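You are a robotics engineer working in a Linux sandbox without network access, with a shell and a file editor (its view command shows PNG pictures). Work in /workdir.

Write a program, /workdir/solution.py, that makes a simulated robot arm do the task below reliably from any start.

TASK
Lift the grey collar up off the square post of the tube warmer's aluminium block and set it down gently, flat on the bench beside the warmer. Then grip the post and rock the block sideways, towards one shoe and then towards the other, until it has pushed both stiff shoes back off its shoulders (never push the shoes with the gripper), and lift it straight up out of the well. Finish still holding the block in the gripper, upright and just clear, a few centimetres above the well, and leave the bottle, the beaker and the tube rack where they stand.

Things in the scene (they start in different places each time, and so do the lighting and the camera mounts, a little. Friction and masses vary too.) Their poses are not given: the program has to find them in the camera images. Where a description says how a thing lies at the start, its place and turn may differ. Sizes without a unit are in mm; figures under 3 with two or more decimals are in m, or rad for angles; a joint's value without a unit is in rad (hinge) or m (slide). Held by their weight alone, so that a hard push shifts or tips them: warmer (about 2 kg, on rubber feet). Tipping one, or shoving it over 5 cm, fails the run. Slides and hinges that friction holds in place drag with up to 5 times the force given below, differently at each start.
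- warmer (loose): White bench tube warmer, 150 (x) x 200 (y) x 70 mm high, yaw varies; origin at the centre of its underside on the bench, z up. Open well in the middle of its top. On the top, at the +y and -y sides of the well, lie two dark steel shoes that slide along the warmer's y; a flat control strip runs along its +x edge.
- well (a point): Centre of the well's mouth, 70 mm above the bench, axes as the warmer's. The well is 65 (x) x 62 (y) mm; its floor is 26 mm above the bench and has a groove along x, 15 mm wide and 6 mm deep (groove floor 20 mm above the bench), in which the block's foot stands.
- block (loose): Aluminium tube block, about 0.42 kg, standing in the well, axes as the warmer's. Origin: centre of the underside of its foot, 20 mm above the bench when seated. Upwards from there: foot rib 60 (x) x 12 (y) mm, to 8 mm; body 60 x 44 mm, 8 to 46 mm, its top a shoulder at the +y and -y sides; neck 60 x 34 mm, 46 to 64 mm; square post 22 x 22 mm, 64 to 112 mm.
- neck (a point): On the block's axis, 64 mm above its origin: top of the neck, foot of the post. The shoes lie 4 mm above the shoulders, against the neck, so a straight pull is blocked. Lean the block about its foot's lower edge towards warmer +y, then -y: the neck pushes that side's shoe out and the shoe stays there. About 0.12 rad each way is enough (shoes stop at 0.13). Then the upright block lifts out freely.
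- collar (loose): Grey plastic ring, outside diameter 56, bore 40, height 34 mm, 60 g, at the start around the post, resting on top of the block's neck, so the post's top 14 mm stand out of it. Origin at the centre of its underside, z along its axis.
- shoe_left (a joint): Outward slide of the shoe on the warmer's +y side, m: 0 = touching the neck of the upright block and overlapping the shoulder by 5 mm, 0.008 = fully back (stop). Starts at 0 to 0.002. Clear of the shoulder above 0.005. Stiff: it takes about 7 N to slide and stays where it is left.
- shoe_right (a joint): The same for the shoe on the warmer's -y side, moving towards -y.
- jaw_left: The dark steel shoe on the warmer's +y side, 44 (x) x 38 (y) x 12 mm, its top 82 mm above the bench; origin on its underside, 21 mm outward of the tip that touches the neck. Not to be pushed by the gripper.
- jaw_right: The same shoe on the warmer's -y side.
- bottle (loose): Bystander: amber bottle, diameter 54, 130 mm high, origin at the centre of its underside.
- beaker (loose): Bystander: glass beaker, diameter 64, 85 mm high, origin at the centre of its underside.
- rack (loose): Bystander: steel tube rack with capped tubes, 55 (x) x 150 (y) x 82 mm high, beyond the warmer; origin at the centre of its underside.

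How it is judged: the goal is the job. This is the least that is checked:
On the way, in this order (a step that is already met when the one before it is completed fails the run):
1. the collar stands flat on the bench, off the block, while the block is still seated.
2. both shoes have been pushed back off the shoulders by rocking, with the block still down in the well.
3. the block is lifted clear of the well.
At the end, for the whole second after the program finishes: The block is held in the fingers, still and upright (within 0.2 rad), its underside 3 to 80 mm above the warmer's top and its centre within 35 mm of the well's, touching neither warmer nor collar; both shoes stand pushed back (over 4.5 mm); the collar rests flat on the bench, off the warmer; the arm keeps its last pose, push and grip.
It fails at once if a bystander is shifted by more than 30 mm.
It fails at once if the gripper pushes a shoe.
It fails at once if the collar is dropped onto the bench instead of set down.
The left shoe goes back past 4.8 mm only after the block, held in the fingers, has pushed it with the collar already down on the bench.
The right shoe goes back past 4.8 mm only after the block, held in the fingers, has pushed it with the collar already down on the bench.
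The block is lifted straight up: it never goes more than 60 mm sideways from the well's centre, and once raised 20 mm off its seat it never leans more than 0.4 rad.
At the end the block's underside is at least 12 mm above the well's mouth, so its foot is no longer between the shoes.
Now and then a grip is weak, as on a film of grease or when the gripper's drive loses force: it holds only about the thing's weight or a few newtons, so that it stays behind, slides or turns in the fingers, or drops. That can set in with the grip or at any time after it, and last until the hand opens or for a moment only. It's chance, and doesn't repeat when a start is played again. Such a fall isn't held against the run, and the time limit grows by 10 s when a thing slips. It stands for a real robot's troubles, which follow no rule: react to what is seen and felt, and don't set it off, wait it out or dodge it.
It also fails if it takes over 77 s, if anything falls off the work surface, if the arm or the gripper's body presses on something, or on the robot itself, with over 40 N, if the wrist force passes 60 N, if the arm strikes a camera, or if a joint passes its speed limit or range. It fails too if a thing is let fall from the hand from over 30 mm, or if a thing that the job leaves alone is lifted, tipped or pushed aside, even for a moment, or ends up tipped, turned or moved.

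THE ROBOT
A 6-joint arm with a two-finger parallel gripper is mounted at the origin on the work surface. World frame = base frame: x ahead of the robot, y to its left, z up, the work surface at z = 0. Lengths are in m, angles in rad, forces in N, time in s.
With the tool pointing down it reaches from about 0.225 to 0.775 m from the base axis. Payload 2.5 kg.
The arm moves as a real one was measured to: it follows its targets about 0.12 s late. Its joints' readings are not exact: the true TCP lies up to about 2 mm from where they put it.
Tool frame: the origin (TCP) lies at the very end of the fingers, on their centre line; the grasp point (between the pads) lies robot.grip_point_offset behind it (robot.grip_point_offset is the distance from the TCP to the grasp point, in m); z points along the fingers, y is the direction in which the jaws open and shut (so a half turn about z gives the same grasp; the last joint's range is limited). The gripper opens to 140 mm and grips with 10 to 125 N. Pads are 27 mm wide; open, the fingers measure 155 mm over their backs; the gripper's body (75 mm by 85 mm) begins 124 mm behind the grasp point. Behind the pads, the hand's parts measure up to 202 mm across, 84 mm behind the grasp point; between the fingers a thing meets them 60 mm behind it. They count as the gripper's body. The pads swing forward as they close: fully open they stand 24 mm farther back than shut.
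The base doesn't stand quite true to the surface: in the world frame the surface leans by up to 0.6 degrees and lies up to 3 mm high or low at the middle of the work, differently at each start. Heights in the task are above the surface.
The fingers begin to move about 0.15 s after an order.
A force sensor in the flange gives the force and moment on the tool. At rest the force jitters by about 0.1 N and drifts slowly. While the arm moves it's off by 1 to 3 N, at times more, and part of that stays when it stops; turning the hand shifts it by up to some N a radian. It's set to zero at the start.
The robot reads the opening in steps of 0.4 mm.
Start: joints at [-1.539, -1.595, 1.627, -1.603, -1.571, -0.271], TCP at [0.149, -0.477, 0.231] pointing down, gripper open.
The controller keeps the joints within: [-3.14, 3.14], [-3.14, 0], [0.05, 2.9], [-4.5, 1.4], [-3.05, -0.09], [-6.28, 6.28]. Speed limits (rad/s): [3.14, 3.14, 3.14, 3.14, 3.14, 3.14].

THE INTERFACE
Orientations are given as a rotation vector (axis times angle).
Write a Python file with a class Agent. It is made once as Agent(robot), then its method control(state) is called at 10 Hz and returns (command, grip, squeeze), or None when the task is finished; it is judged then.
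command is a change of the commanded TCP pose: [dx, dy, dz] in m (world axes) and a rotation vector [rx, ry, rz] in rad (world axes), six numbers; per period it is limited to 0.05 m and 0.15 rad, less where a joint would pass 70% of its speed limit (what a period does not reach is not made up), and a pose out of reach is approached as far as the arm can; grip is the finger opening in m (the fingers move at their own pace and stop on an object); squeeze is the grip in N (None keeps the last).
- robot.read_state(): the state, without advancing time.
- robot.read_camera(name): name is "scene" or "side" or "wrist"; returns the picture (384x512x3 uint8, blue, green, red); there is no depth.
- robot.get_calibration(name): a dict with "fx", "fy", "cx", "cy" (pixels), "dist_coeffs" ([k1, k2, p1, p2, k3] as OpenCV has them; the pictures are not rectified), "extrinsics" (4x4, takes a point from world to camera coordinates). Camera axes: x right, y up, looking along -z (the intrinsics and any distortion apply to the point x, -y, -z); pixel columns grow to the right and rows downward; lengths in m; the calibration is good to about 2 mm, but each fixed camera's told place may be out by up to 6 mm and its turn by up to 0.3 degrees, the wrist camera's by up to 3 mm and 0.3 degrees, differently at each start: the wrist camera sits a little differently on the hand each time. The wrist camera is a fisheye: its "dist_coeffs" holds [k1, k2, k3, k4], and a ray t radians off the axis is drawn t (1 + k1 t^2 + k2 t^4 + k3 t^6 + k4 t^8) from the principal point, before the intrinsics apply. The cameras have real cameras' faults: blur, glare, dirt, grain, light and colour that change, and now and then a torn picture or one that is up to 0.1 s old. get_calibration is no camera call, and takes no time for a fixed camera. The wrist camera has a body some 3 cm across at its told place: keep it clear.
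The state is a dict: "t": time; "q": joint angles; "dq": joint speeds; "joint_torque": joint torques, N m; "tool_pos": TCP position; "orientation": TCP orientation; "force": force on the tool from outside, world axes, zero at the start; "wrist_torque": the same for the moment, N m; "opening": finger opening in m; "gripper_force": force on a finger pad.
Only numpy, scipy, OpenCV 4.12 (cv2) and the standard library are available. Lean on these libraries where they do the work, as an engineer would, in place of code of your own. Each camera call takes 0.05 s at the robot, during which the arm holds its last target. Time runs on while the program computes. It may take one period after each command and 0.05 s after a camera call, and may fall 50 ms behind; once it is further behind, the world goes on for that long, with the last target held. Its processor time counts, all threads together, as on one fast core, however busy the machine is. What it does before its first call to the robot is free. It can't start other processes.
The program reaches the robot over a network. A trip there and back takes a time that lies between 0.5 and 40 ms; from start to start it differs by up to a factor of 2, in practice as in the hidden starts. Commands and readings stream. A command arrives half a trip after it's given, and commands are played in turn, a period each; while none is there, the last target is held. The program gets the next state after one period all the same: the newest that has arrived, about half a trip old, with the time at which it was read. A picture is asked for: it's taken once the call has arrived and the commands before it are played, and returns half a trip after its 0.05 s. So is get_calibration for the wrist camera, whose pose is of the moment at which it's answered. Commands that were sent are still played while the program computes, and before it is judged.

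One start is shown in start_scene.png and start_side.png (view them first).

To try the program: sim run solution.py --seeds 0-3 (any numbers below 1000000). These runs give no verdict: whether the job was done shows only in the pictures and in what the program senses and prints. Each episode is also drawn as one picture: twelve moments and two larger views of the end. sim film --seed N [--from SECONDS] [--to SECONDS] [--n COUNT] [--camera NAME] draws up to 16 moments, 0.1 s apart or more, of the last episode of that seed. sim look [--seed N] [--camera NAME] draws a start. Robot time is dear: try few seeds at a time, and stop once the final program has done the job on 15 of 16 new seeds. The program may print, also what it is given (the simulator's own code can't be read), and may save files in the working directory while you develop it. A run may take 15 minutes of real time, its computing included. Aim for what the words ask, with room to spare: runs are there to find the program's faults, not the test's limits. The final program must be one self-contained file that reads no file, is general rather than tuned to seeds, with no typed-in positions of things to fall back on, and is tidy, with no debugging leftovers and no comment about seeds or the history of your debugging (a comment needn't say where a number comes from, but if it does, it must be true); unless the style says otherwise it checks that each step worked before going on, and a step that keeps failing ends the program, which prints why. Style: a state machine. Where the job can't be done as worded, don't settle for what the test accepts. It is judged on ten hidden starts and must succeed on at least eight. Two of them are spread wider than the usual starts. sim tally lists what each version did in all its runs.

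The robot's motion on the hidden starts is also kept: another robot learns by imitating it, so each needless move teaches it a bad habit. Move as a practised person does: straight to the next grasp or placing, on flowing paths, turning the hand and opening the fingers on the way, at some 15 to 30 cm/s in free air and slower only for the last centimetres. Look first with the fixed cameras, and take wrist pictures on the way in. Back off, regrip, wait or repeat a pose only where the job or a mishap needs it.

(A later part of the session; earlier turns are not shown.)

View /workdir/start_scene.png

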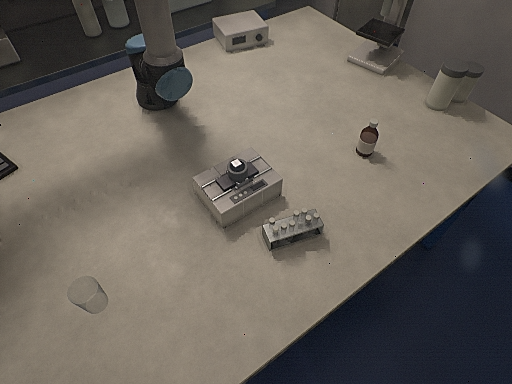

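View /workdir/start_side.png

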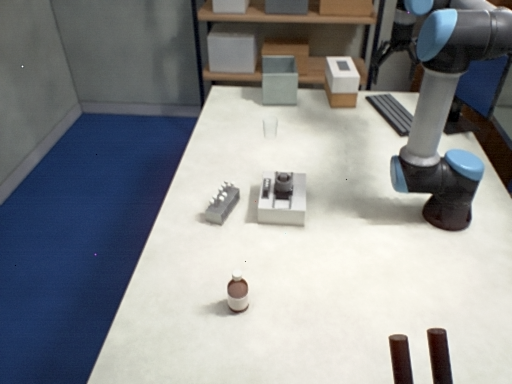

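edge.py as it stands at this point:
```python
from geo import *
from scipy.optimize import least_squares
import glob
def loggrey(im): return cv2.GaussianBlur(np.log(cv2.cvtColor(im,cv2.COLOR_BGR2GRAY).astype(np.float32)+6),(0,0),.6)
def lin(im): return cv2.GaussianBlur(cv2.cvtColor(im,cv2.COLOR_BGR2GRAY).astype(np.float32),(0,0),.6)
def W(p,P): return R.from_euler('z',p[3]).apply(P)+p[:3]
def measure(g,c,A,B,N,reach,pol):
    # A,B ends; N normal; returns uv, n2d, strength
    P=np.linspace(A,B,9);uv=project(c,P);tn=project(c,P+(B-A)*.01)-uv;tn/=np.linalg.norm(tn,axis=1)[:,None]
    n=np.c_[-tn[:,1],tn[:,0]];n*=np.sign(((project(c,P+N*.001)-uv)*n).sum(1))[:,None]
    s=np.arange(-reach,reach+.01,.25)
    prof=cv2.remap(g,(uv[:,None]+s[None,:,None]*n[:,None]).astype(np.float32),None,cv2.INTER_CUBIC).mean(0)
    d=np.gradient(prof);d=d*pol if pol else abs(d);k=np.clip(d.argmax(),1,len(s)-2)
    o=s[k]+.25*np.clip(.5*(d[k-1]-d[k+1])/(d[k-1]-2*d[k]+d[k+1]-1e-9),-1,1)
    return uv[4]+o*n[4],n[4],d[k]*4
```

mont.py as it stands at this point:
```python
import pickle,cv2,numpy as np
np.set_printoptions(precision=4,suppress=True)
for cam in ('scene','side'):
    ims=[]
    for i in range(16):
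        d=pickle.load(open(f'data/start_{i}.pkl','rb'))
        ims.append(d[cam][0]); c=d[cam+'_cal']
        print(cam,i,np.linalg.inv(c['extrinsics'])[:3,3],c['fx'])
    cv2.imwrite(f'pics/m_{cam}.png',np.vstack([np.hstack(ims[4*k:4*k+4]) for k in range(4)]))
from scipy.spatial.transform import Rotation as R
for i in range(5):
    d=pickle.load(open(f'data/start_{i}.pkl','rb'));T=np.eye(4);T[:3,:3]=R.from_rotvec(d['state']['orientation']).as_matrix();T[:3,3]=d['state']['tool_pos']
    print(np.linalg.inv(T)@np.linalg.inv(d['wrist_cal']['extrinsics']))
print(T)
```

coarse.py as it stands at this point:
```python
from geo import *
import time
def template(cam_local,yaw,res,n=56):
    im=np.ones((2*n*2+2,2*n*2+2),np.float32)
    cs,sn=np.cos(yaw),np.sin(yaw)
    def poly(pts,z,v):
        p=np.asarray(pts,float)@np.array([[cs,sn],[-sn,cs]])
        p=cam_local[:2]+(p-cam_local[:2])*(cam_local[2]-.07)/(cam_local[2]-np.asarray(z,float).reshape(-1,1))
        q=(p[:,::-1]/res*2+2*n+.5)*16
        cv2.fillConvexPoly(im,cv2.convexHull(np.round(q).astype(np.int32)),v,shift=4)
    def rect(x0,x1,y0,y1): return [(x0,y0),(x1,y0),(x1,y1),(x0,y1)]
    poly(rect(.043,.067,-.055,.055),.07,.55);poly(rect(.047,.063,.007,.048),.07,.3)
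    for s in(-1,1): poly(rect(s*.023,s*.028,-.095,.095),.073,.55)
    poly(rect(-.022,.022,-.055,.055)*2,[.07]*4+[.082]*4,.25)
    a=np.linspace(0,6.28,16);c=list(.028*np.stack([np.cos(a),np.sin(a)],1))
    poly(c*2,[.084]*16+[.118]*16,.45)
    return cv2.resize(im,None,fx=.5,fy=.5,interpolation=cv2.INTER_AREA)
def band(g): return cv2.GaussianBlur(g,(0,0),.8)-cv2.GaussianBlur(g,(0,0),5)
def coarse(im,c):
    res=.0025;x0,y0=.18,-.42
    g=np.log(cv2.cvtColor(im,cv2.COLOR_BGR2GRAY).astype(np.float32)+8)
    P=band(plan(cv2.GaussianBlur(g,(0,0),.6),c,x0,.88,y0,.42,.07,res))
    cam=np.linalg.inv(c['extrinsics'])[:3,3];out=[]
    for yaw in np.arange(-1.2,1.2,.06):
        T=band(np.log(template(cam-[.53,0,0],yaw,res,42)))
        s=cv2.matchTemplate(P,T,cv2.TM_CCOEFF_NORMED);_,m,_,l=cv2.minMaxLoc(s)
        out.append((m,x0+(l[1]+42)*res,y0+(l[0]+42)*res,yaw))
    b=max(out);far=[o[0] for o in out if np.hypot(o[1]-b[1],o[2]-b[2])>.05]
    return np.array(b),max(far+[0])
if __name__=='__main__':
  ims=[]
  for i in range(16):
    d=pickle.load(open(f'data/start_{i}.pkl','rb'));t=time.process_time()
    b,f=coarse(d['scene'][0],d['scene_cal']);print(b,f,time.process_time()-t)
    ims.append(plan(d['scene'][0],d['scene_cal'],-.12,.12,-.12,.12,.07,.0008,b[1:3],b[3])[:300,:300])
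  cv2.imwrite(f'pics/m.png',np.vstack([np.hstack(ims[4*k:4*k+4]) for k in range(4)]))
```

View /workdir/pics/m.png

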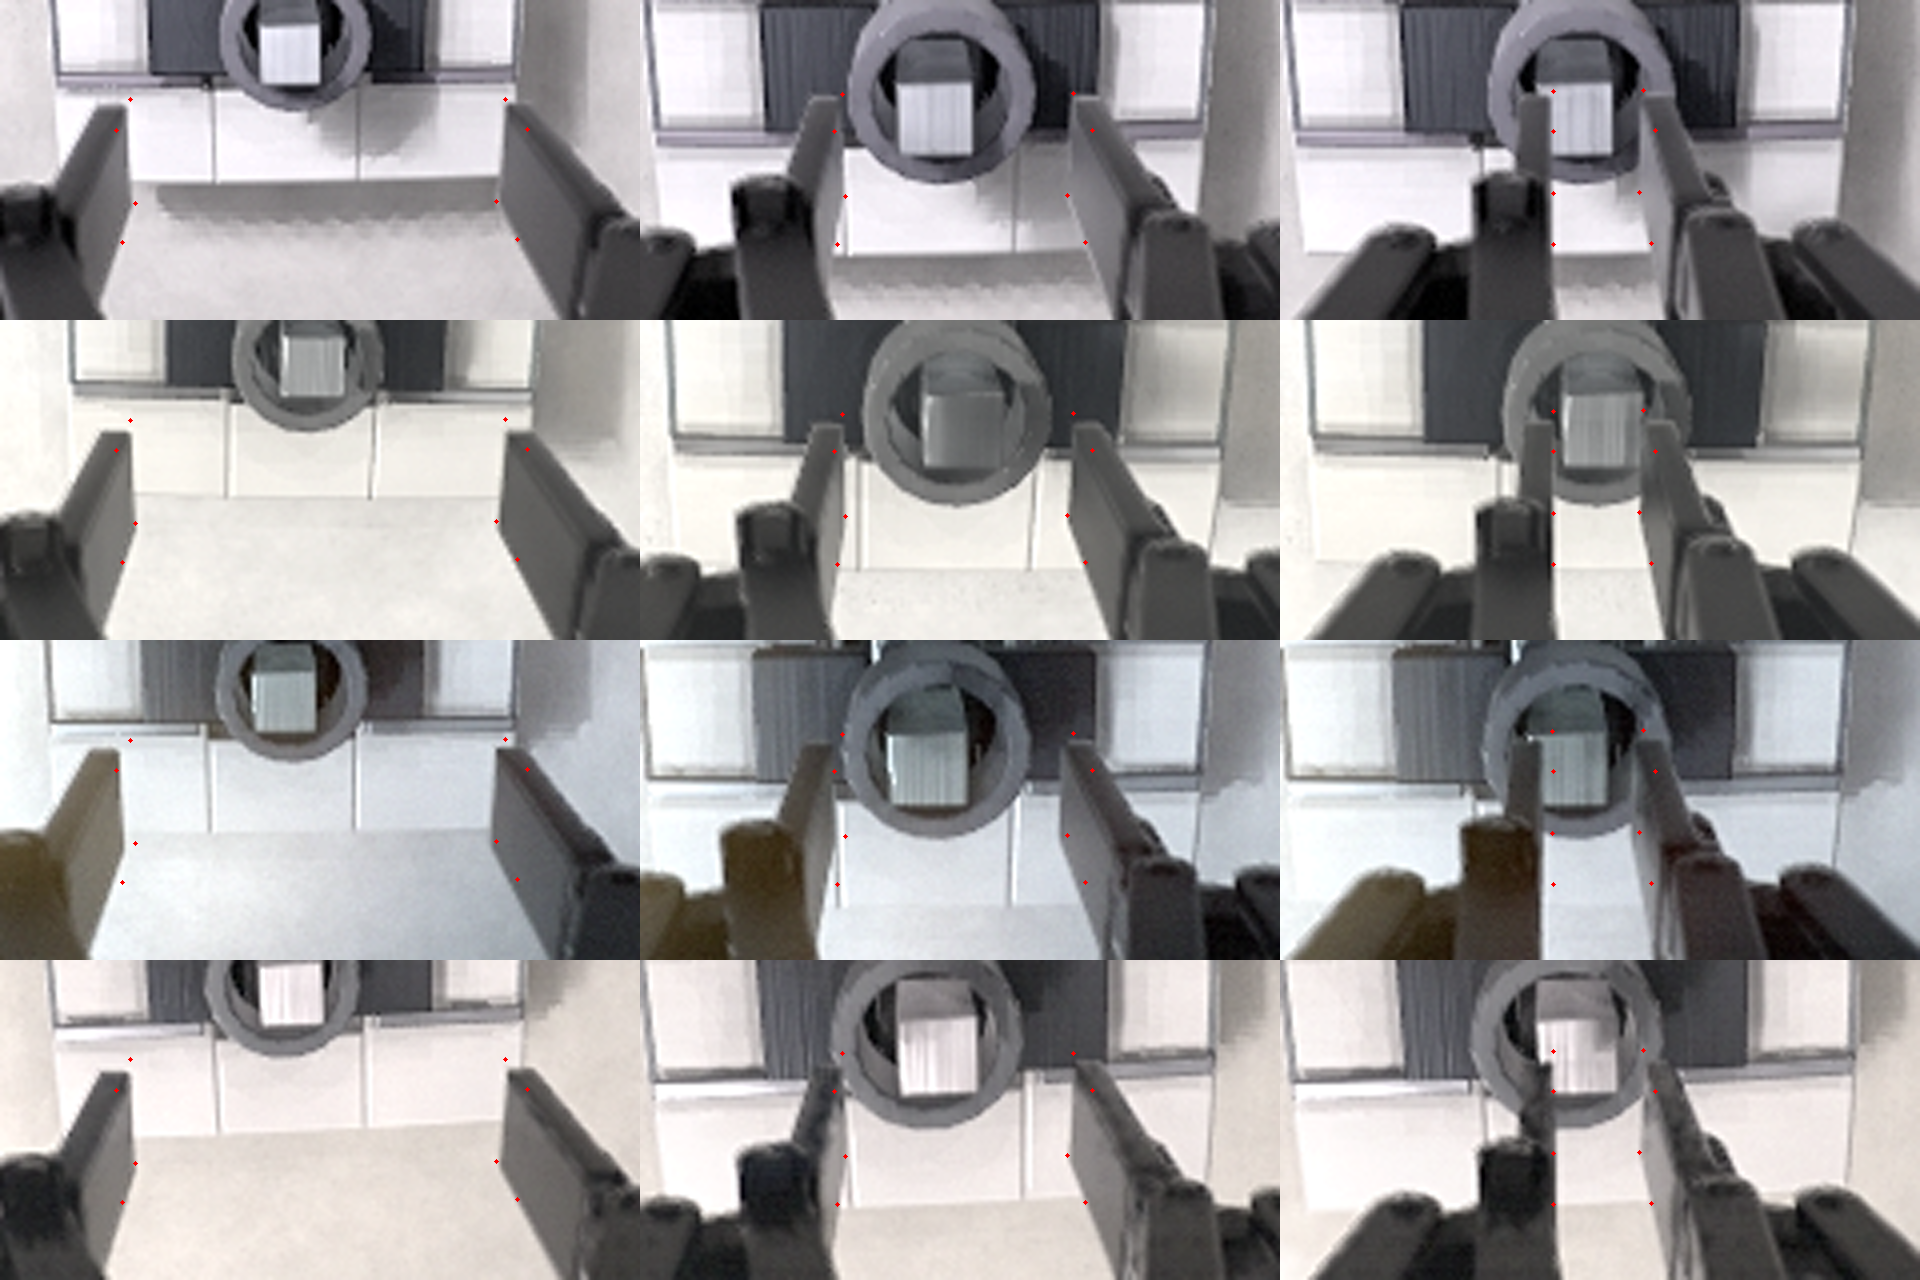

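```bash
cd /workdir; python3 - <<'E'
from edge import *
A=np.array
def pad_edges(q):
    w,z,t,w2,o=q;E=[]
    for s in(-1,1):
        E+=[(A([-.009,s*o,z]),A([.009,s*o,z]),A([0,-s,0])),
            (A([-w2,s*o,z-.004]),A([-w2,s*o,z-.022]),A([0,-s,0])),
            (A([w,s*(o+t),z-.004]),A([w,s*(o+t),z-.028]),A([1,0,0])),
            (A([w,s*(o+.002),z]),A([w,s*(o+t-.002),z]),A([1,0,0]))]
    return E
q0=A([.0115,-.024,.0075,.0115,.07]);D=[];ims=[]
for i in range(16):
    d=pickle.load(open(f'data/start_{i}.pkl','rb'));st=d['state']
    T=np.eye(4);T[:3,:3]=R.from_rotvec(st['orientation']).as_matrix();T[:3,3]=st['tool_pos']
    c=dict(d['wrist_cal']);c['extrinsics']=c['extrinsics']@T;D.append((lin(d['wrist'][0]),c))
x=np.r_[q0,np.zeros(48)]
for reach in (7,4,2.5,2):
    M=[[measure(g,c,a+x[5+3*i:8+3*i],b+x[5+3*i:8+3*i],n,reach,1) for a,b,n in pad_edges(x[:5])] for i,(g,c) in enumerate(D)]
    def res(x):
        r=[(project(c,(a+b)/2+x[5+3*i:8+3*i])-m[0])@m[1] for i,(g,c) in enumerate(D) for (a,b,n),m in zip(pad_edges(x[:5]),M[i])]
        return np.r_[r,x[5:]*30,(x[4]-.07)*1e4]
    x=least_squares(res,x,loss='soft_l1',f_scale=.3,x_scale=.001).x
print(x[:5]);print(np.c_[x[5:].reshape(-1,3)*1000,res(x)[:128].reshape(16,8)])
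for i,(g,c) in enumerate(D[:8]):
    im=g[205:300,145:385];im=cv2.cvtColor(cv2.resize(np.clip(im/im.max()*255,0,255).astype(np.uint8),None,fx=4,fy=4,interpolation=cv2.INTER_CUBIC),8)
    for a,b,n in pad_edges(x[:5]):
        u=((project(c,A([a,b])+x[5+3*i:8+3*i])-[145,205]+.5)*4-.5).round().astype(int);cv2.line(im,tuple(u[0]),tuple(u[1]),(0,0,255))
    ims.append(im)
cv2.imwrite('pics/m.png',np.vstack([np.hstack(ims[2*k:2*k+2]) for k in range(4)]))

# warmer
def edges(q):
    sx0,sx1,sy,sz,dx0,dx1,dy0,dy1=q;E=[]
    def rect(x0,x1,y0,y1,z,pol,k):
        ys=np.linspace(y0+.003,y1-.003,k+1)
        for a,b in zip(ys,ys[1:]):
            E.append((A([x0,a,z]),A([x0,b,z]),A([-1,0,0]),pol));E.append((A([x1,a,z]),A([x1,b,z]),A([1,0,0]),pol))
        E.append((A([x0+.003,y0,z]),A([x1-.003,y0,z]),A([0,-1,0]),pol));E.append((A([x0+.003,y1,z]),A([x1-.003,y1,z]),A([0,1,0]),pol))
    rect(sx0,sx1,-sy,sy,sz,1,3);rect(dx0,dx1,dy0,dy1,sz+.0003,1,1)
    for s in(-1,1):
        E.append((A([.075,s*.04,.07]),A([.075,s*.09,.07]),A([1,0,0]),0))
        E.append((A([-.075,s*.005,.07]),A([-.075,s*.025,.07]),A([1,0,0]),0))
        E.append((A([.035,s*.1,.07]),A([.07,s*.1,.07]),A([0,1,0]),0))
        E.append((A([s*.011,-.007,.132]),A([s*.011,.007,.132]),A([1,0,0]),0))
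        E.append((A([-.007,s*.011,.132]),A([.007,s*.011,.132]),A([0,1,0]),0))
    return E
q0=A([.044,.07,.055,.071,.049,.065,.008,.048]);D=[];x=list(q0)
for f in sorted(glob.glob('data/p1_*')):
    log,pics,b=pickle.load(open(f,'rb'))
    for p in [p for p in pics if p[0]=='wrist'][:3]: D.append((lin(p[1]),p[2]));x+=[b[1],b[2],0,b[3]]
x=A(x)
for reach in (6,4,2.5,2,1.5):
    M=[[measure(g,c,W(x[8+4*i:],a),W(x[8+4*i:],b),R.from_euler('z',x[11+4*i]).apply(n),reach,pol) for a,b,n,pol in edges(x[:8])] for i,(g,c) in enumerate(D)]
    def res(x):
        mid=A([(a+b)/2 for a,b,n,p in edges(x[:8])])
        return np.concatenate([((project(c,W(x[8+4*i:],mid))-A([m[0] for m in M[i]]))*A([m[1] for m in M[i]])).sum(1) for i,(g,c) in enumerate(D)]+[[(x[3]-.071)*300]])
    x=least_squares(res,x,loss='cauchy',f_scale=.3,x_scale=.001).x
print(x[:8]);print(x[8:].reshape(-1,4));np.set_printoptions(precision=1,linewidth=200);print(res(x)[:-1].reshape(12,-1))
E
```

View /workdir/pics/m.png

```text
[ 0.0129 -0.0256  0.0064  0.0134  0.07  ]
[[-1.2047  0.2102 -0.2678  0.2385 -0.0028  0.2818  0.6605 -0.217   0.0759 -0.2002 -0.4244]
 [ 0.6186 -0.556  -1.082   0.0075 -0.0565 -0.0573  0.2871 -0.1078  0.0836 -0.0464 -0.1107]
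 [-0.833  -2.5299  0.0309  0.0998  0.0649  0.1983  0.3328 -0.11    0.0479 -0.109  -0.2689]
 [-1.7318 -0.0079  0.8288 -0.1044  0.1182  0.0146 -0.2292  0.1329 -0.1684  0.0025  0.1523]
 [ 1.0835 -0.3833  2.4536  0.2021  0.0501  0.3491  0.2429 -0.1096  0.1314 -0.0366 -0.3617]
 [ 2.5549  0.1239  1.9868  0.0016  0.0673  0.0965 -0.251   0.0772 -0.1785 -0.0612  0.112 ]
 [ 0.2868 -1.1334 -0.5572  0.0999  0.0204  0.1238  0.3256 -0.1136  0.1054 -0.0533 -0.2468]
 [ 0.408   0.3519 -1.8084  0.1115 -0.1236  0.0212  0.0839  0.0461 -0.0798 -0.0012 -0.3198]
 [-0.3413 -1.6172 -0.3377 -0.1277  0.0741 -0.0621 -0.2008  0.163  -0.0849  0.1049  0.1294]
 [ 0.6762  0.7316  0.0227  0.0234 -0.05    0.0027  0.002  -0.007  -0.1325 -0.1276 -0.0144]
 [-1.1219 -2.5874  1.6764  0.0023  0.0173  0.0314  0.5987 -0.1415 -0.0253 -0.236  -0.1635]
 [-1.9552  0.5778  1.5135 -0.0235  0.1808  0.1468 -0.1862  0.0248 -0.0559 -0.0467  0.1749]
 [ 1.1658 -1.0303 -1.4059 -0.1052  0.0355 -0.074  -0.0026 -0.0773 -0.0531 -0.1749  0.2189]
 [ 0.5033  1.1134 -1.176  -0.1621  0.1014 -0.0845  0.083   0.2131  0.      0.3055 -0.1776]
 [-0.726   0.0398 -0.2932 -0.0724 -0.0477 -0.1331  0.2359  0.0042 -0.0208 -0.0009 -0.1499]
 [ 0.6034 -3.4392 -1.5077 -0.018  -0.0332 -0.0572  0.2433 -0.0138 -0.     -0.0109 -0.185 ]]
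[0.0435 0.0697 0.0555 0.0712 0.0436 0.0698 0.0079 0.0485]
[[ 0.4379 -0.0297 -0.005   0.0739]
 [ 0.4377 -0.0302 -0.0058  0.0764]
 [ 0.4376 -0.0302 -0.0047  0.0742]
 [ 0.4525  0.0452 -0.005  -0.3181]
 [ 0.4523  0.0452 -0.005  -0.3196]
 [ 0.4523  0.0454 -0.0039 -0.3211]
 [ 0.5536  0.0195 -0.002   0.3676]
 [ 0.5536  0.0191 -0.0016  0.3709]
 [ 0.5533  0.0191 -0.0016  0.3677]
 [ 0.6083 -0.0794  0.0013 -0.3753]
 [ 0.608  -0.0797  0.0018 -0.3739]
 [ 0.6078 -0.08    0.0021 -0.3729]]
[[ 0.   0.  -0.1  0.   0.  -0.  -0.   0.1 -0.   0.   0.  -0.1 -1.4 -0.4 -0.   0.4 -0.1 -1.  -0.5 -0.4  0.7  0.6]
 [-0.1  0.1 -0.1 -0.   0.1 -0.  -0.2  0.   0.   0.   0.  -0.1 -1.5 -0.2 -0.1  0.1 -0.  -1.5 -0.5 -0.8  1.2  0.5]
 [ 0.1  0.1 -0.   0.   0.  -0.  -0.1  0.  -0.   0.  -0.1 -0.1 -1.5 -0.8 -0.2  0.1 -0.  -0.8 -0.9 -0.7  0.8  0.9]
 [-0.1  0.1 -0.  -0.   0.  -0.1 -0.1 -0.1 -0.  -0.1  0.   0.2 -0.1 -0.6 -0.1  0.1  0.   0.1 -0.4 -0.8  0.5 -0. ]
 [-0.1  0.  -0.1 -0.  -0.  -0.  -0.2 -0.2 -0.1 -0.   0.1  0.1 -0.2 -0.5 -0.   0.1  0.1 -0.1 -0.5  0.7  0.5 -0.2]
 [-0.  -0.  -0.1 -0.  -0.  -0.1 -0.2  0.  -0.1 -0.  -0.   0.3 -0.2 -0.5 -0.1  0.2 -0.   0.  -0.9 -0.9  0.  -0.3]
 [ 0.  -0.1  0.  -0.1  0.  -0.1 -0.1  0.1 -0.  -0.  -0.   0.   0.2 -0.  -0.2 -0.5  0.1  0.5  0.  -0.2  0.3 -0.1]
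 [-0.1  0.  -0.  -0.   0.1 -0.1 -0.1  0.1  0.  -0.  -0.  -0.  -1.5  0.1 -0.1 -0.2 -0.2  0.3 -0.  -0.1  0.3  0.3]
 [ 0.1  0.   0.  -0.   0.  -0.1 -0.1  0.  -0.  -0.  -0.1 -0.2  0.6  0.1  0.  -0.3 -0.1  0.5 -0.3 -0.2  0.4  0.1]
 [ 0.   0.1  0.   0.   0.1 -0.   0.1  0.1  0.   0.   0.1  0.   0.1  0.  -0.2 -0.2  0.2 -0.2  0.1 -0.5  0.4  0.4]
 [-0.   0.2 -0.   0.1  0.1 -0.   0.1  0.1  0.1  0.   0.  -0.  -0.1  0.1 -0.3 -0.3  0.1 -0.2  0.1 -0.5  0.5  0.5]
 [-0.   0.3  0.1  0.1  0.2 -0.1  0.1  0.2  0.1  0.   0.   0.  -0.5  0.1 -0.7 -0.1 -0.  -0.   0.1 -0.6  0.5  0.5]]
```

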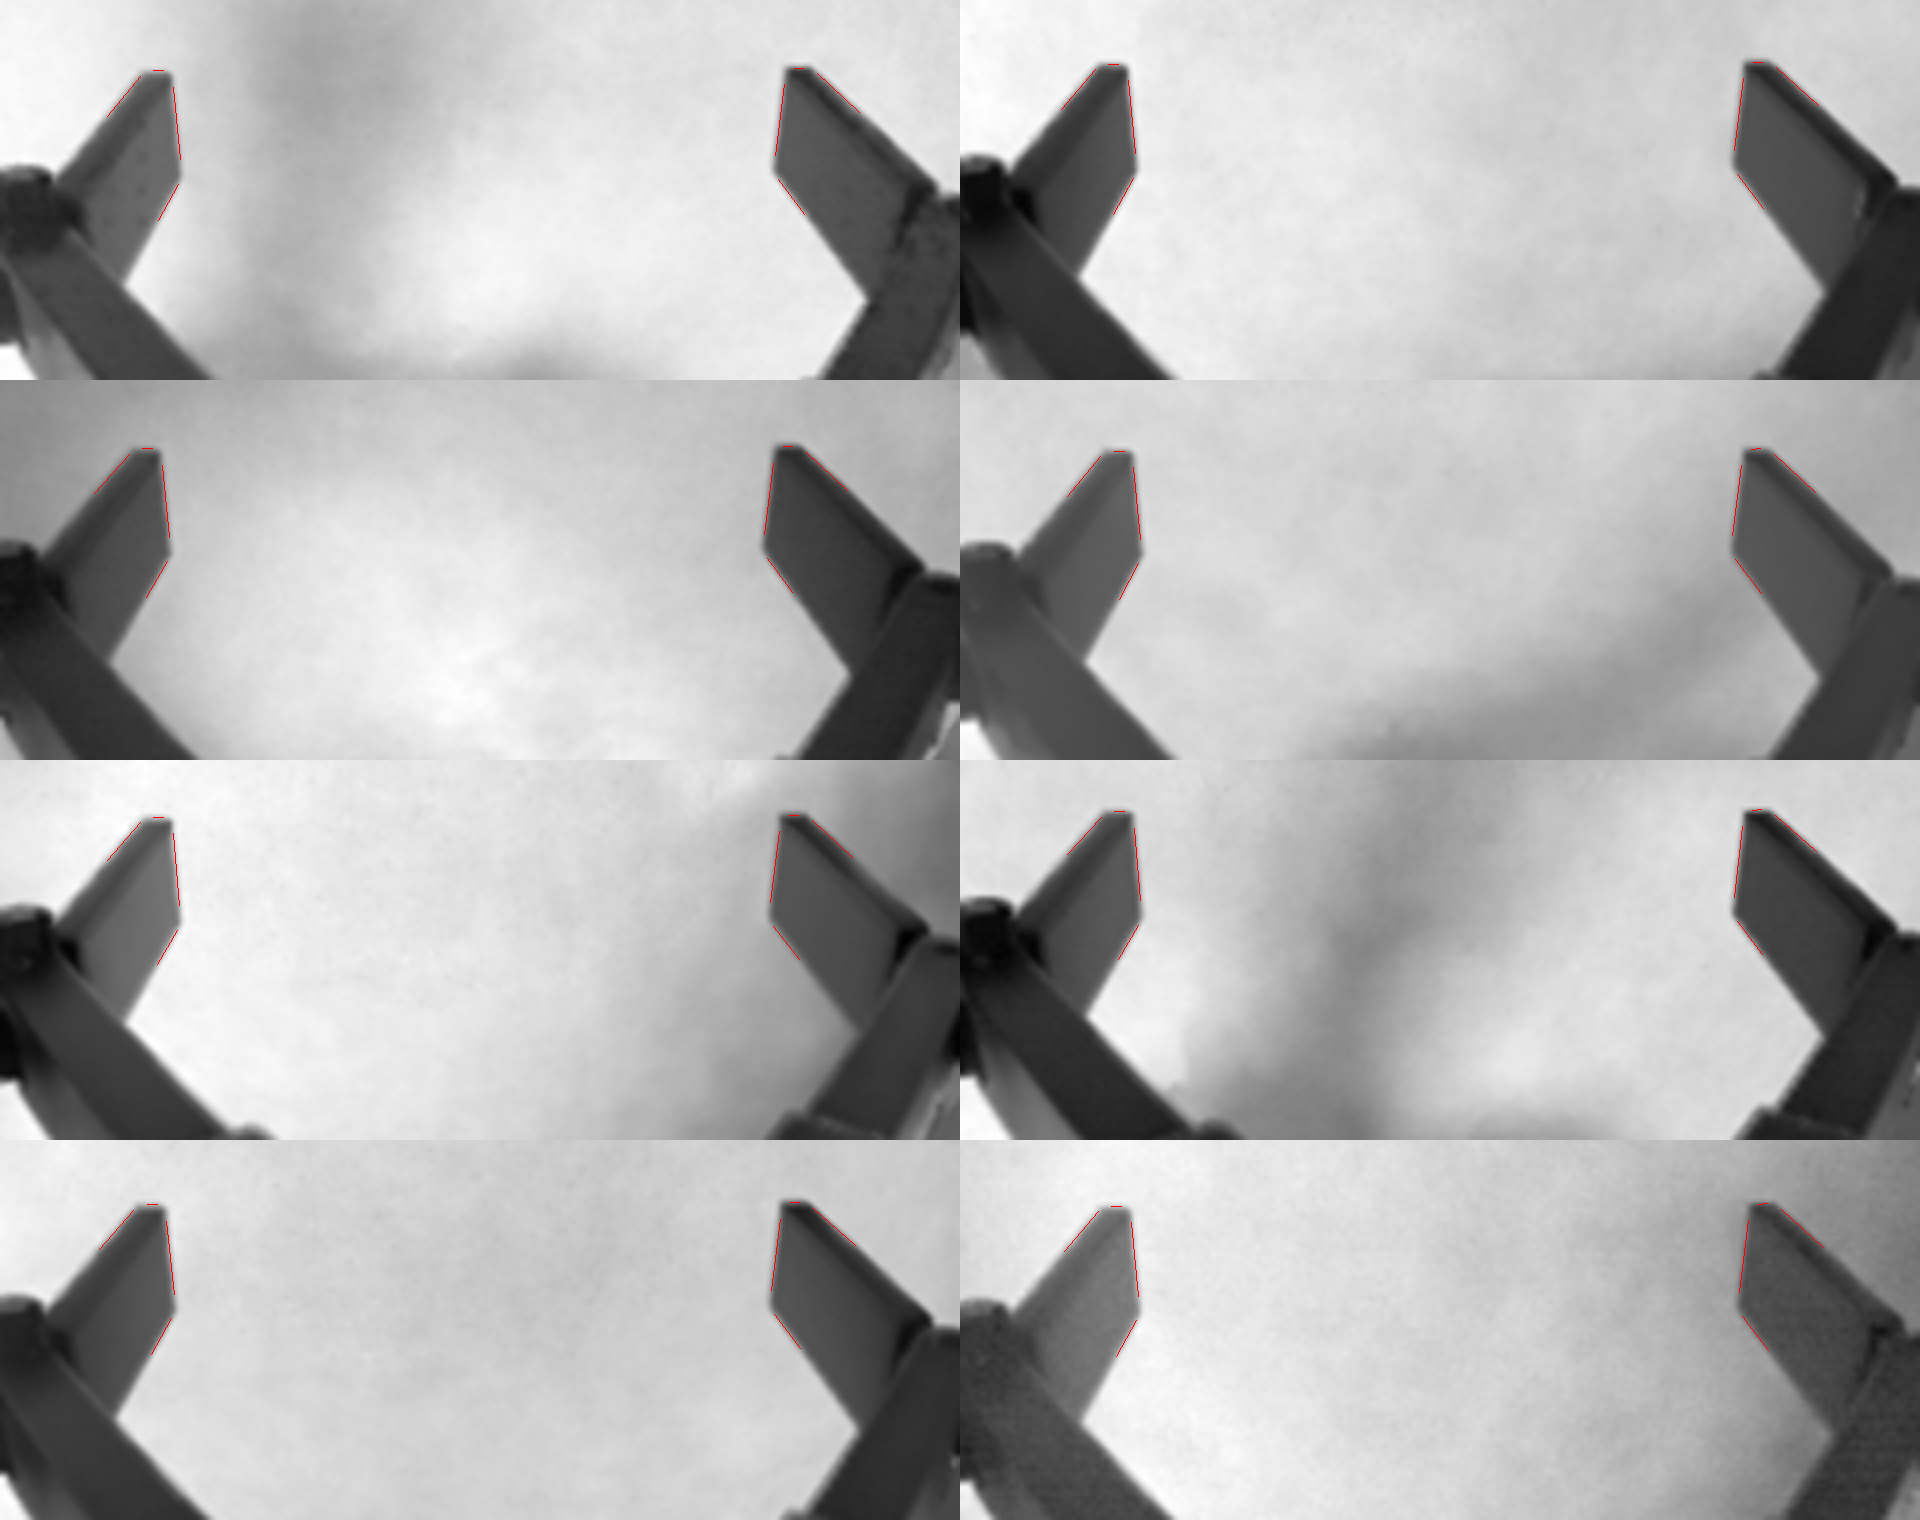

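```bash
cd /workdir; cat > core.py <<'E'
"""Take the collar off the tube warmer's block, rock the shoes back and lift the block out."""
from collections import namedtuple

import cv2
import numpy as np
from scipy.interpolate import BPoly
from scipy.optimize import least_squares
from scipy.spatial.transform import Rotation

PERIOD = 0.1
UP = np.array([0.0, 0.0, 1.0])

# The warmer and its parts, in the warmer's frame.
WARMER_HALF = (0.075, 0.100)
WARMER_TOP = 0.070
STRIP = (0.044, 0.070, -0.055, 0.055)       # control strip: x0, x1, y0, y1
DISPLAY = (0.049, 0.065, 0.008, 0.048)
STRIP_TOP = 0.071
SHOE_TOP = 0.082
SHOE_HEEL = 0.055                           # outer end of a shoe that touches the neck
SEAT = 0.020
FOOT_HALF = 0.006
NECK_TOP = 0.084
POST_TOP = 0.132
POST_WIDTH = 0.022
COLLAR_RADIUS = 0.028
COLLAR_BORE = 0.020
COLLAR_HEIGHT = 0.034


def frame(position, rotation):
    matrix = np.eye(4)
    matrix[:3, :3] = rotation.as_matrix()
    matrix[:3, 3] = position
    return matrix


def turn(yaw):
    return Rotation.from_rotvec(yaw * UP)


def pointing_down(yaw):
    return turn(yaw) * Rotation.from_rotvec([np.pi, 0.0, 0.0])


def place(pose, points):
    """Points given in the frame of a level pose (x, y, z, yaw), in world coordinates."""
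    return np.asarray(points, float) @ turn(pose[3]).as_matrix().T + pose[:3]


class Picture:
    """A camera picture together with the geometry to look things up in it."""

    def __init__(self, image, calibration, extrinsics):
        self.grey = cv2.GaussianBlur(cv2.cvtColor(image, cv2.COLOR_BGR2GRAY).astype(np.float32), (0, 0), 0.6)
        self.intrinsics = np.array([[calibration["fx"], 0, calibration["cx"]],
                                    [0, calibration["fy"], calibration["cy"]], [0, 0, 1.0]])
        self.distortion = np.asarray(calibration["dist_coeffs"], float)
        self.model = cv2.fisheye if len(self.distortion) == 4 else cv2
        self.to_camera = np.diag([1.0, -1.0, -1.0]) @ extrinsics[:3]
        self.origin = np.linalg.inv(extrinsics)[:3, 3]

    def project(self, points):
        points = np.asarray(points, float)
        local = points.reshape(-1, 1, 3) @ self.to_camera[:, :3].T + self.to_camera[:, 3]
        pixels, _ = self.model.projectPoints(local, np.zeros(3), np.zeros(3), self.intrinsics, self.distortion)
        return pixels.reshape(points.shape[:-1] + (2,))

    def sample(self, pixels):
        flat = pixels.reshape(-1, pixels.shape[-2], 2).astype(np.float32)
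        values = cv2.remap(self.grey, flat, None, cv2.INTER_CUBIC, borderMode=cv2.BORDER_REPLICATE)
        return values.reshape(pixels.shape[:-1])

    def plan(self, centre, half, step):
        """Log brightness of the level plane through `centre`: rows along x, columns along y."""
        corner = np.asarray(centre) - [half * step, half * step, 0]
        to_world = np.array([[0, step, corner[0]], [step, 0, corner[1]], [0, 0, corner[2]], [0, 0, 1.0]])
        maps = self.model.initUndistortRectifyMap(
            self.intrinsics, self.distortion, np.linalg.inv(self.to_camera @ to_world), np.eye(3),
            (2 * half + 1, 2 * half + 1), cv2.CV_32FC1)
        return np.log(cv2.remap(self.grey, *maps, cv2.INTER_LINEAR, borderMode=cv2.BORDER_REPLICATE) + 6)


# A straight edge from `a` to `b`; `bright` points to its brighter side.
Edge = namedtuple("Edge", "a b bright")


def find_edges(picture, edges, reach):
    """Search `reach` pixels either side of each edge: its pixel, its normal and its contrast."""
    a, b, bright = edges.transpose(1, 0, 2)
    points = np.linspace(a, b, 9, axis=1)
    pixels = picture.project(points)
    along = pixels[:, -1] - pixels[:, 0]
    normal = along[:, ::-1] * [-1, 1] / np.linalg.norm(along, axis=1, keepdims=True)
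    towards = picture.project(points[:, 4] + 0.001 * bright) - pixels[:, 4]
    normal *= np.sign(np.sum(towards * normal, axis=1, keepdims=True))
    offsets = np.arange(-reach, reach + 0.01, 0.125)
    profile = picture.sample(pixels[:, :, None] + offsets[:, None] * normal[:, None, None]).mean(axis=1)
    slope = cv2.GaussianBlur(np.gradient(profile, offsets, axis=1), (9, 1), 2)
    best = slope.argmax(axis=1)
    rows = np.arange(len(edges))
    contrast = slope[rows, best] / (profile[rows, best] + 6)
    return pixels[:, 4] + offsets[best, None] * normal, normal, contrast


def fit_edges(picture, model, guess, reaches):
    """Fit the parameters of `model` (parameters -> edges); also returns the share of edges that agree."""
    for reach in reaches:
        pixels, normal, contrast = find_edges(picture, model(guess), reach)

        def misfit(parameters):
            middles = model(parameters)[:, :2].mean(axis=1)
            return np.sum((picture.project(middles) - pixels) * normal, axis=1)

        fit = least_squares(misfit, guess, loss="cauchy", f_scale=reach / 6, x_scale=0.001, max_nfev=8)
        guess = fit.x
    return guess, np.mean((np.abs(fit.fun) < 0.6) & (contrast > 0.03))


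def outline(box, z, pieces):
    """Edges of a dark level rectangle, its sides along y cut into `pieces`."""
    x0, x1, y0, y1 = box
    inset = 0.003
    cuts = np.linspace(y0 + inset, y1 - inset, pieces + 1)
    edges = [Edge((x, a, z), (x, b, z), (side, 0, 0))
             for x, side in ((x0, -1), (x1, 1)) for a, b in zip(cuts, cuts[1:])]
    cuts = np.linspace(x0 + inset, x1 - inset, 3)
    return edges + [Edge((a, y, z), (b, y, z), (0, side, 0))
                    for y, side in ((y0, -1), (y1, 1)) for a, b in zip(cuts, cuts[1:])]


def placed_edges(pose, edges):
    moved = place(pose, edges)
    moved[:, 2] -= pose[:3]
    return moved


def open_pad_edges():
    """Silhouette of the fully open pads as the wrist camera sees it, in the tool frame."""
    half, tip, inner, outer = 0.0132, -0.025, 0.070, 0.0764
    edges = []
    for s in (-1, 1):
        edges += [Edge((-0.009, s * inner, tip), (0.009, s * inner, tip), (0, -s, 0)),
                  Edge((-half, s * inner, tip - 0.004), (-half, s * inner, tip - 0.022), (0, -s, 0)),
                  Edge((half, s * outer, tip - 0.004), (half, s * outer, tip - 0.028), (1, 0, 0)),
                  Edge((half, s * (inner + 0.002), tip), (half, s * (outer - 0.002), tip), (1, 0, 0))]
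    return np.array(edges, float)


PANEL_EDGES = np.array(outline(STRIP, STRIP_TOP, 4) + outline(DISPLAY, STRIP_TOP, 1)[2:], float)
PAD_EDGES = open_pad_edges()


def band_pass(image):
    return cv2.GaussianBlur(image, (0, 0), 0.8) - cv2.GaussianBlur(image, (0, 0), 4)


def corners(x0, x1, y0, y1, *heights):
    return [(x, y, z) for x in (x0, x1) for y in (y0, y1) for z in heights]


def circle(radius, z, count=24, centre=(0.0, 0.0)):
    angles = np.linspace(0, 2 * np.pi, count, endpoint=False)
    return np.c_[centre[0] + radius * np.cos(angles), centre[1] + radius * np.sin(angles), np.full(count, z)]


# Convex parts of the warmer's top in drawing order, each with its brightness against the housing.
WARMER_SKETCH = (
    [(corners(*STRIP, STRIP_TOP), 0.5), (corners(*DISPLAY, STRIP_TOP), 0.3)]
    + [(circle(0.005, STRIP_TOP, 8, (0.057, y)), 1.0) for y in (-0.042, -0.027, -0.012)]
    + [(corners(s * 0.023, s * 0.028, -0.098, 0.098, 0.074), 0.7) for s in (-1, 1)]
    + [(corners(-0.025, 0.025, s * 0.096, s * 0.099, 0.074), 0.65) for s in (-1, 1)]
    + [(corners(-0.032, 0.032, -0.03, 0.03, WARMER_TOP), 0.6),
       (corners(-0.022, 0.022, -SHOE_HEEL, SHOE_HEEL, WARMER_TOP, SHOE_TOP), 0.35),
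       (np.r_[circle(COLLAR_RADIUS, NECK_TOP), circle(COLLAR_RADIUS, NECK_TOP + COLLAR_HEIGHT)], 0.45)])


def sketch(parts, yaw, eye, level, half, step):
    """Log brightness of `parts` as an eye at `eye` (from their origin) sees them against the plane z = `level`."""
    fine = 2
    image = np.ones((fine * (2 * half + 1),) * 2, np.float32)
    rotation = turn(yaw).as_matrix()
    for points, shade in parts:
        ray = np.asarray(points) @ rotation.T - eye
        flat = eye[:2] + ray[:, :2] * (level - eye[2]) / ray[:, 2:]
        pixels = (flat[:, ::-1] / step + half + 0.5) * fine - 0.5
        cv2.fillConvexPoly(image, cv2.convexHull(np.round(16 * pixels).astype(np.int32)), shade, shift=4)
    return np.log(cv2.resize(image, None, fx=1 / fine, fy=1 / fine, interpolation=cv2.INTER_AREA))


def match_warmer(picture, centre, spread, yaws):
    """Best match of the warmer's top within `spread` of `centre`: its pose and its correlation."""
    step, half = 0.0025, 42
    slack = int(round(spread / step))
    plan = picture.plan(centre + WARMER_TOP * UP, half + slack, step)
    plan = band_pass(np.minimum(plan, cv2.GaussianBlur(plan, (0, 0), 20) + 0.25))    # glints say nothing
    best = (None, -1.0)
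    for yaw in yaws:
        template = band_pass(sketch(WARMER_SKETCH, yaw, picture.origin - centre, WARMER_TOP, half, step))
        _, score, _, (column, row) = cv2.minMaxLoc(cv2.matchTemplate(plan, template, cv2.TM_CCOEFF_NORMED))
        if score > best[1]:
            best = (np.r_[centre + step * np.array([row - slack, column - slack, 0]), yaw], score)
    return best


def fit_warmer(picture, guess, reaches=(4, 2, 1.5)):
    return fit_edges(picture, lambda pose: placed_edges(pose, PANEL_EDGES), guess, reaches)


def fit_pads(picture):
    """How far the open pads appear from their true place; `picture` is in the tool frame."""
    return fit_edges(picture, lambda shift: placed_edges(np.r_[shift, 0], PAD_EDGES), np.zeros(3), (7, 4, 2))
E
cat > t1.py <<'E'
from core import *
import pickle,time,glob
np.set_printoptions(precision=4,suppress=True,linewidth=160)
for i in range(16):
    d=pickle.load(open(f'data/start_{i}.pkl','rb'));t=time.process_time()
    P=Picture(d['scene'][0],d['scene_cal'],d['scene_cal']['extrinsics'])
    p,s=match_warmer(P,np.array([.5,0,0]),.32,np.arange(-1.5,1.5,.1))
    p2,s2=match_warmer(P,p[:3],.015,p[3]+np.arange(-.075,.08,.025));t1=time.process_time()-t
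    S=Picture(d['side'][0],d['side_cal'],d['side_cal']['extrinsics'])
    p3,s3=match_warmer(S,np.array([.5,0,0]),.32,np.arange(-1.5,1.5,.1))
    st=d['state'];T=frame(st['tool_pos'],Rotation.from_rotvec(st['orientation']));t=time.process_time()
    f=fit_pads(Picture(d['wrist'][0],d['wrist_cal'],d['wrist_cal']['extrinsics']@T))
    print(p2,round(s,2),round(s2,2),round(t1,2),p3,round(s3,2),f,round(time.process_time()-t,3))
for f in sorted(glob.glob('data/p1_*')):
    log,pics,b=pickle.load(open(f,'rb'))
    for p in [p for p in pics if p[0]=='wrist'][:3]:
        P=Picture(p[1],p[2],p[2]['extrinsics']);t=time.process_time()
        q,s=match_warmer(P,np.r_[b[1:3],0],.025,b[3]+np.arange(-.08,.09,.04));t1=time.process_time()-t
        print(q,s,fit_warmer(P,q),t1,time.process_time()-t)
E
OMP_NUM_THREADS=1 python3 t1.py
```

```text
[ 0.6  -0.08  0.   -0.4 ] 0.56 0.61 0.29 [ 0.605  -0.0775  0.     -0.4   ] 0.66 (array([-0.0014,  0.0002, -0.0006]), np.float64(0.875)) 0.049
[ 0.4425 -0.035   0.      0.075 ] 0.69 0.69 0.27 [ 0.4375 -0.035   0.      0.1   ] 0.67 (array([ 0.0003, -0.0005, -0.0017]), np.float64(1.0)) 0.038
[0.56  0.015 0.    0.375] 0.33 0.36 0.29 [0.555  0.0175 0.     0.4   ] 0.59 (array([-0.001 , -0.0025, -0.0005]), np.float64(1.0)) 0.047
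[ 0.455   0.0475  0.     -0.325 ] 0.74 0.74 0.27 [ 0.465  0.055  0.    -0.3  ] 0.65 (array([-0.002 ,  0.    ,  0.0002]), np.float64(1.0)) 0.048
[ 0.62    0.1125  0.     -0.325 ] 0.57 0.69 0.27 [ 0.63    0.1125  0.     -0.3   ] 0.58 (array([ 0.0008, -0.0004,  0.0017]), np.float64(1.0)) 0.034
[ 0.63   -0.0475  0.     -0.175 ] 0.5 0.59 0.28 [ 0.63  -0.045  0.    -0.2  ] 0.56 (array([0.0023, 0.0001, 0.0012]), np.float64(1.0)) 0.041
[ 0.5575  0.0375  0.     -0.225 ] 0.65 0.69 0.26 [ 0.565   0.0325  0.     -0.2   ] 0.65 (array([-0.    , -0.0011, -0.001 ]), np.float64(1.0)) 0.036
[ 0.51  -0.055  0.    -0.125] 0.47 0.47 0.27 [ 0.51   -0.0625  0.     -0.1   ] 0.72 (array([ 0.0001,  0.0004, -0.0024]), np.float64(1.0)) 0.037
[0.475 0.025 0.    0.25 ] 0.61 0.64 0.26 [0.4625 0.02   0.     0.2   ] 0.63 (array([-0.0006, -0.0016, -0.0007]), np.float64(1.0)) 0.038
[ 0.5525 -0.0225  0.      0.225 ] 0.57 0.59 0.26 [ 0.56   -0.0075  0.      0.2   ] 0.61 (array([ 0.0004,  0.0007, -0.0006]), np.float64(1.0)) 0.035
[ 0.5125 -0.1275  0.     -0.25  ] 0.48 0.51 0.27 [ 0.51   -0.1225  0.     -0.3   ] 0.61 (array([-0.0013, -0.0026,  0.0014]), np.float64(0.875)) 0.045
[ 0.5025 -0.0575  0.     -0.375 ] 0.58 0.6 0.28 [ 0.51   -0.0525  0.     -0.4   ] 0.68 (array([-0.0022,  0.0006,  0.0009]), np.float64(1.0)) 0.043
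[ 0.6    0.145  0.    -0.25 ] 0.56 0.7 0.26 [ 0.625 -0.315  0.     0.1  ] 0.32 (array([ 0.0009, -0.001 , -0.0019]), np.float64(1.0)) 0.039
[ 0.5975  0.14    0.     -0.2   ] 0.46 0.56 0.26 [ 0.595   0.1375  0.     -0.2   ] 0.66 (array([ 0.0003,  0.0011, -0.0019]), np.float64(1.0)) 0.039
[0.6825 0.0325 0.     0.3   ] 0.7 0.76 0.27 [0.69  0.025 0.    0.3  ] 0.56 (array([-0.001 ,  0.0001, -0.0008]), np.float64(1.0)) 0.035
[ 0.5125  0.115   0.     -0.35  ] 0.69 0.75 0.27 [ 0.5075  0.125   0.     -0.4   ] 0.54 (array([ 0.0003, -0.0034, -0.0021]), np.float64(1.0)) 0.04
[ 0.4375 -0.03    0.      0.06  ] 0.5583049654960632 (array([ 0.4378, -0.0295, -0.0015,  0.0707]), np.float64(1.0)) 0.019590279000000876 0.05148847500000109
[ 0.4375 -0.03    0.      0.06  ] 0.5628484487533569 (array([ 0.4376, -0.03  , -0.0012,  0.0723]), np.float64(1.0)) 0.020161300000001603 0.0550047650000014
[ 0.44 -0.03  0.    0.06] 0.5341586470603943 (array([ 0.4374, -0.0301, -0.0015,  0.0722]), np.float64(1.0)) 0.023365221000000602 0.05636567600000042
[ 0.4525  0.045   0.     -0.3   ] 0.7162489891052246 (array([ 0.4524,  0.0454, -0.0011, -0.3203]), np.float64(1.0)) 0.0217816200000005 0.06143275900000056
[ 0.4525  0.045   0.     -0.34  ] 0.7163515090942383 (array([ 0.4522,  0.0455, -0.0009, -0.3206]), np.float64(1.0)) 0.019981767000000872 0.05166416099999971
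[ 0.4525  0.045   0.     -0.34  ] 0.6866158246994019 (array([ 0.4521,  0.0453, -0.0013, -0.3176]), np.float64(1.0)) 0.020550929999998857 0.05466830499999986
[0.555 0.02  0.    0.36 ] 0.5753498077392578 (array([0.5537, 0.0193, 0.0027, 0.3688]), np.float64(1.0)) 0.016311146999999693 0.05092592299999943
[0.555  0.0175 0.     0.36  ] 0.5582846999168396 (array([0.5534, 0.0192, 0.0016, 0.3679]), np.float64(1.0)) 0.020700079999999232 0.06247453900000011
[0.5525 0.02   0.     0.36  ] 0.5164655447006226 (array([0.5534, 0.0189, 0.0016, 0.3691]), np.float64(1.0)) 0.02242923100000027 0.06885852200000109
[ 0.6075 -0.08    0.     -0.38  ] 0.572583019733429 (array([ 0.6081, -0.0792,  0.0038, -0.3765]), np.float64(1.0)) 0.02281300099999939 0.05980513799999976
[ 0.6075 -0.08    0.     -0.38  ] 0.5527647137641907 (array([ 0.6079, -0.0794,  0.0045, -0.379 ]), np.float64(1.0)) 0.020373869000000155 0.05273660399999969
[ 0.6075 -0.08    0.     -0.38  ] 0.5109759569168091 (array([ 0.6076, -0.0797,  0.004 , -0.3769]), np.float64(1.0)) 0.02039856100000037 0.06001474700000031
```

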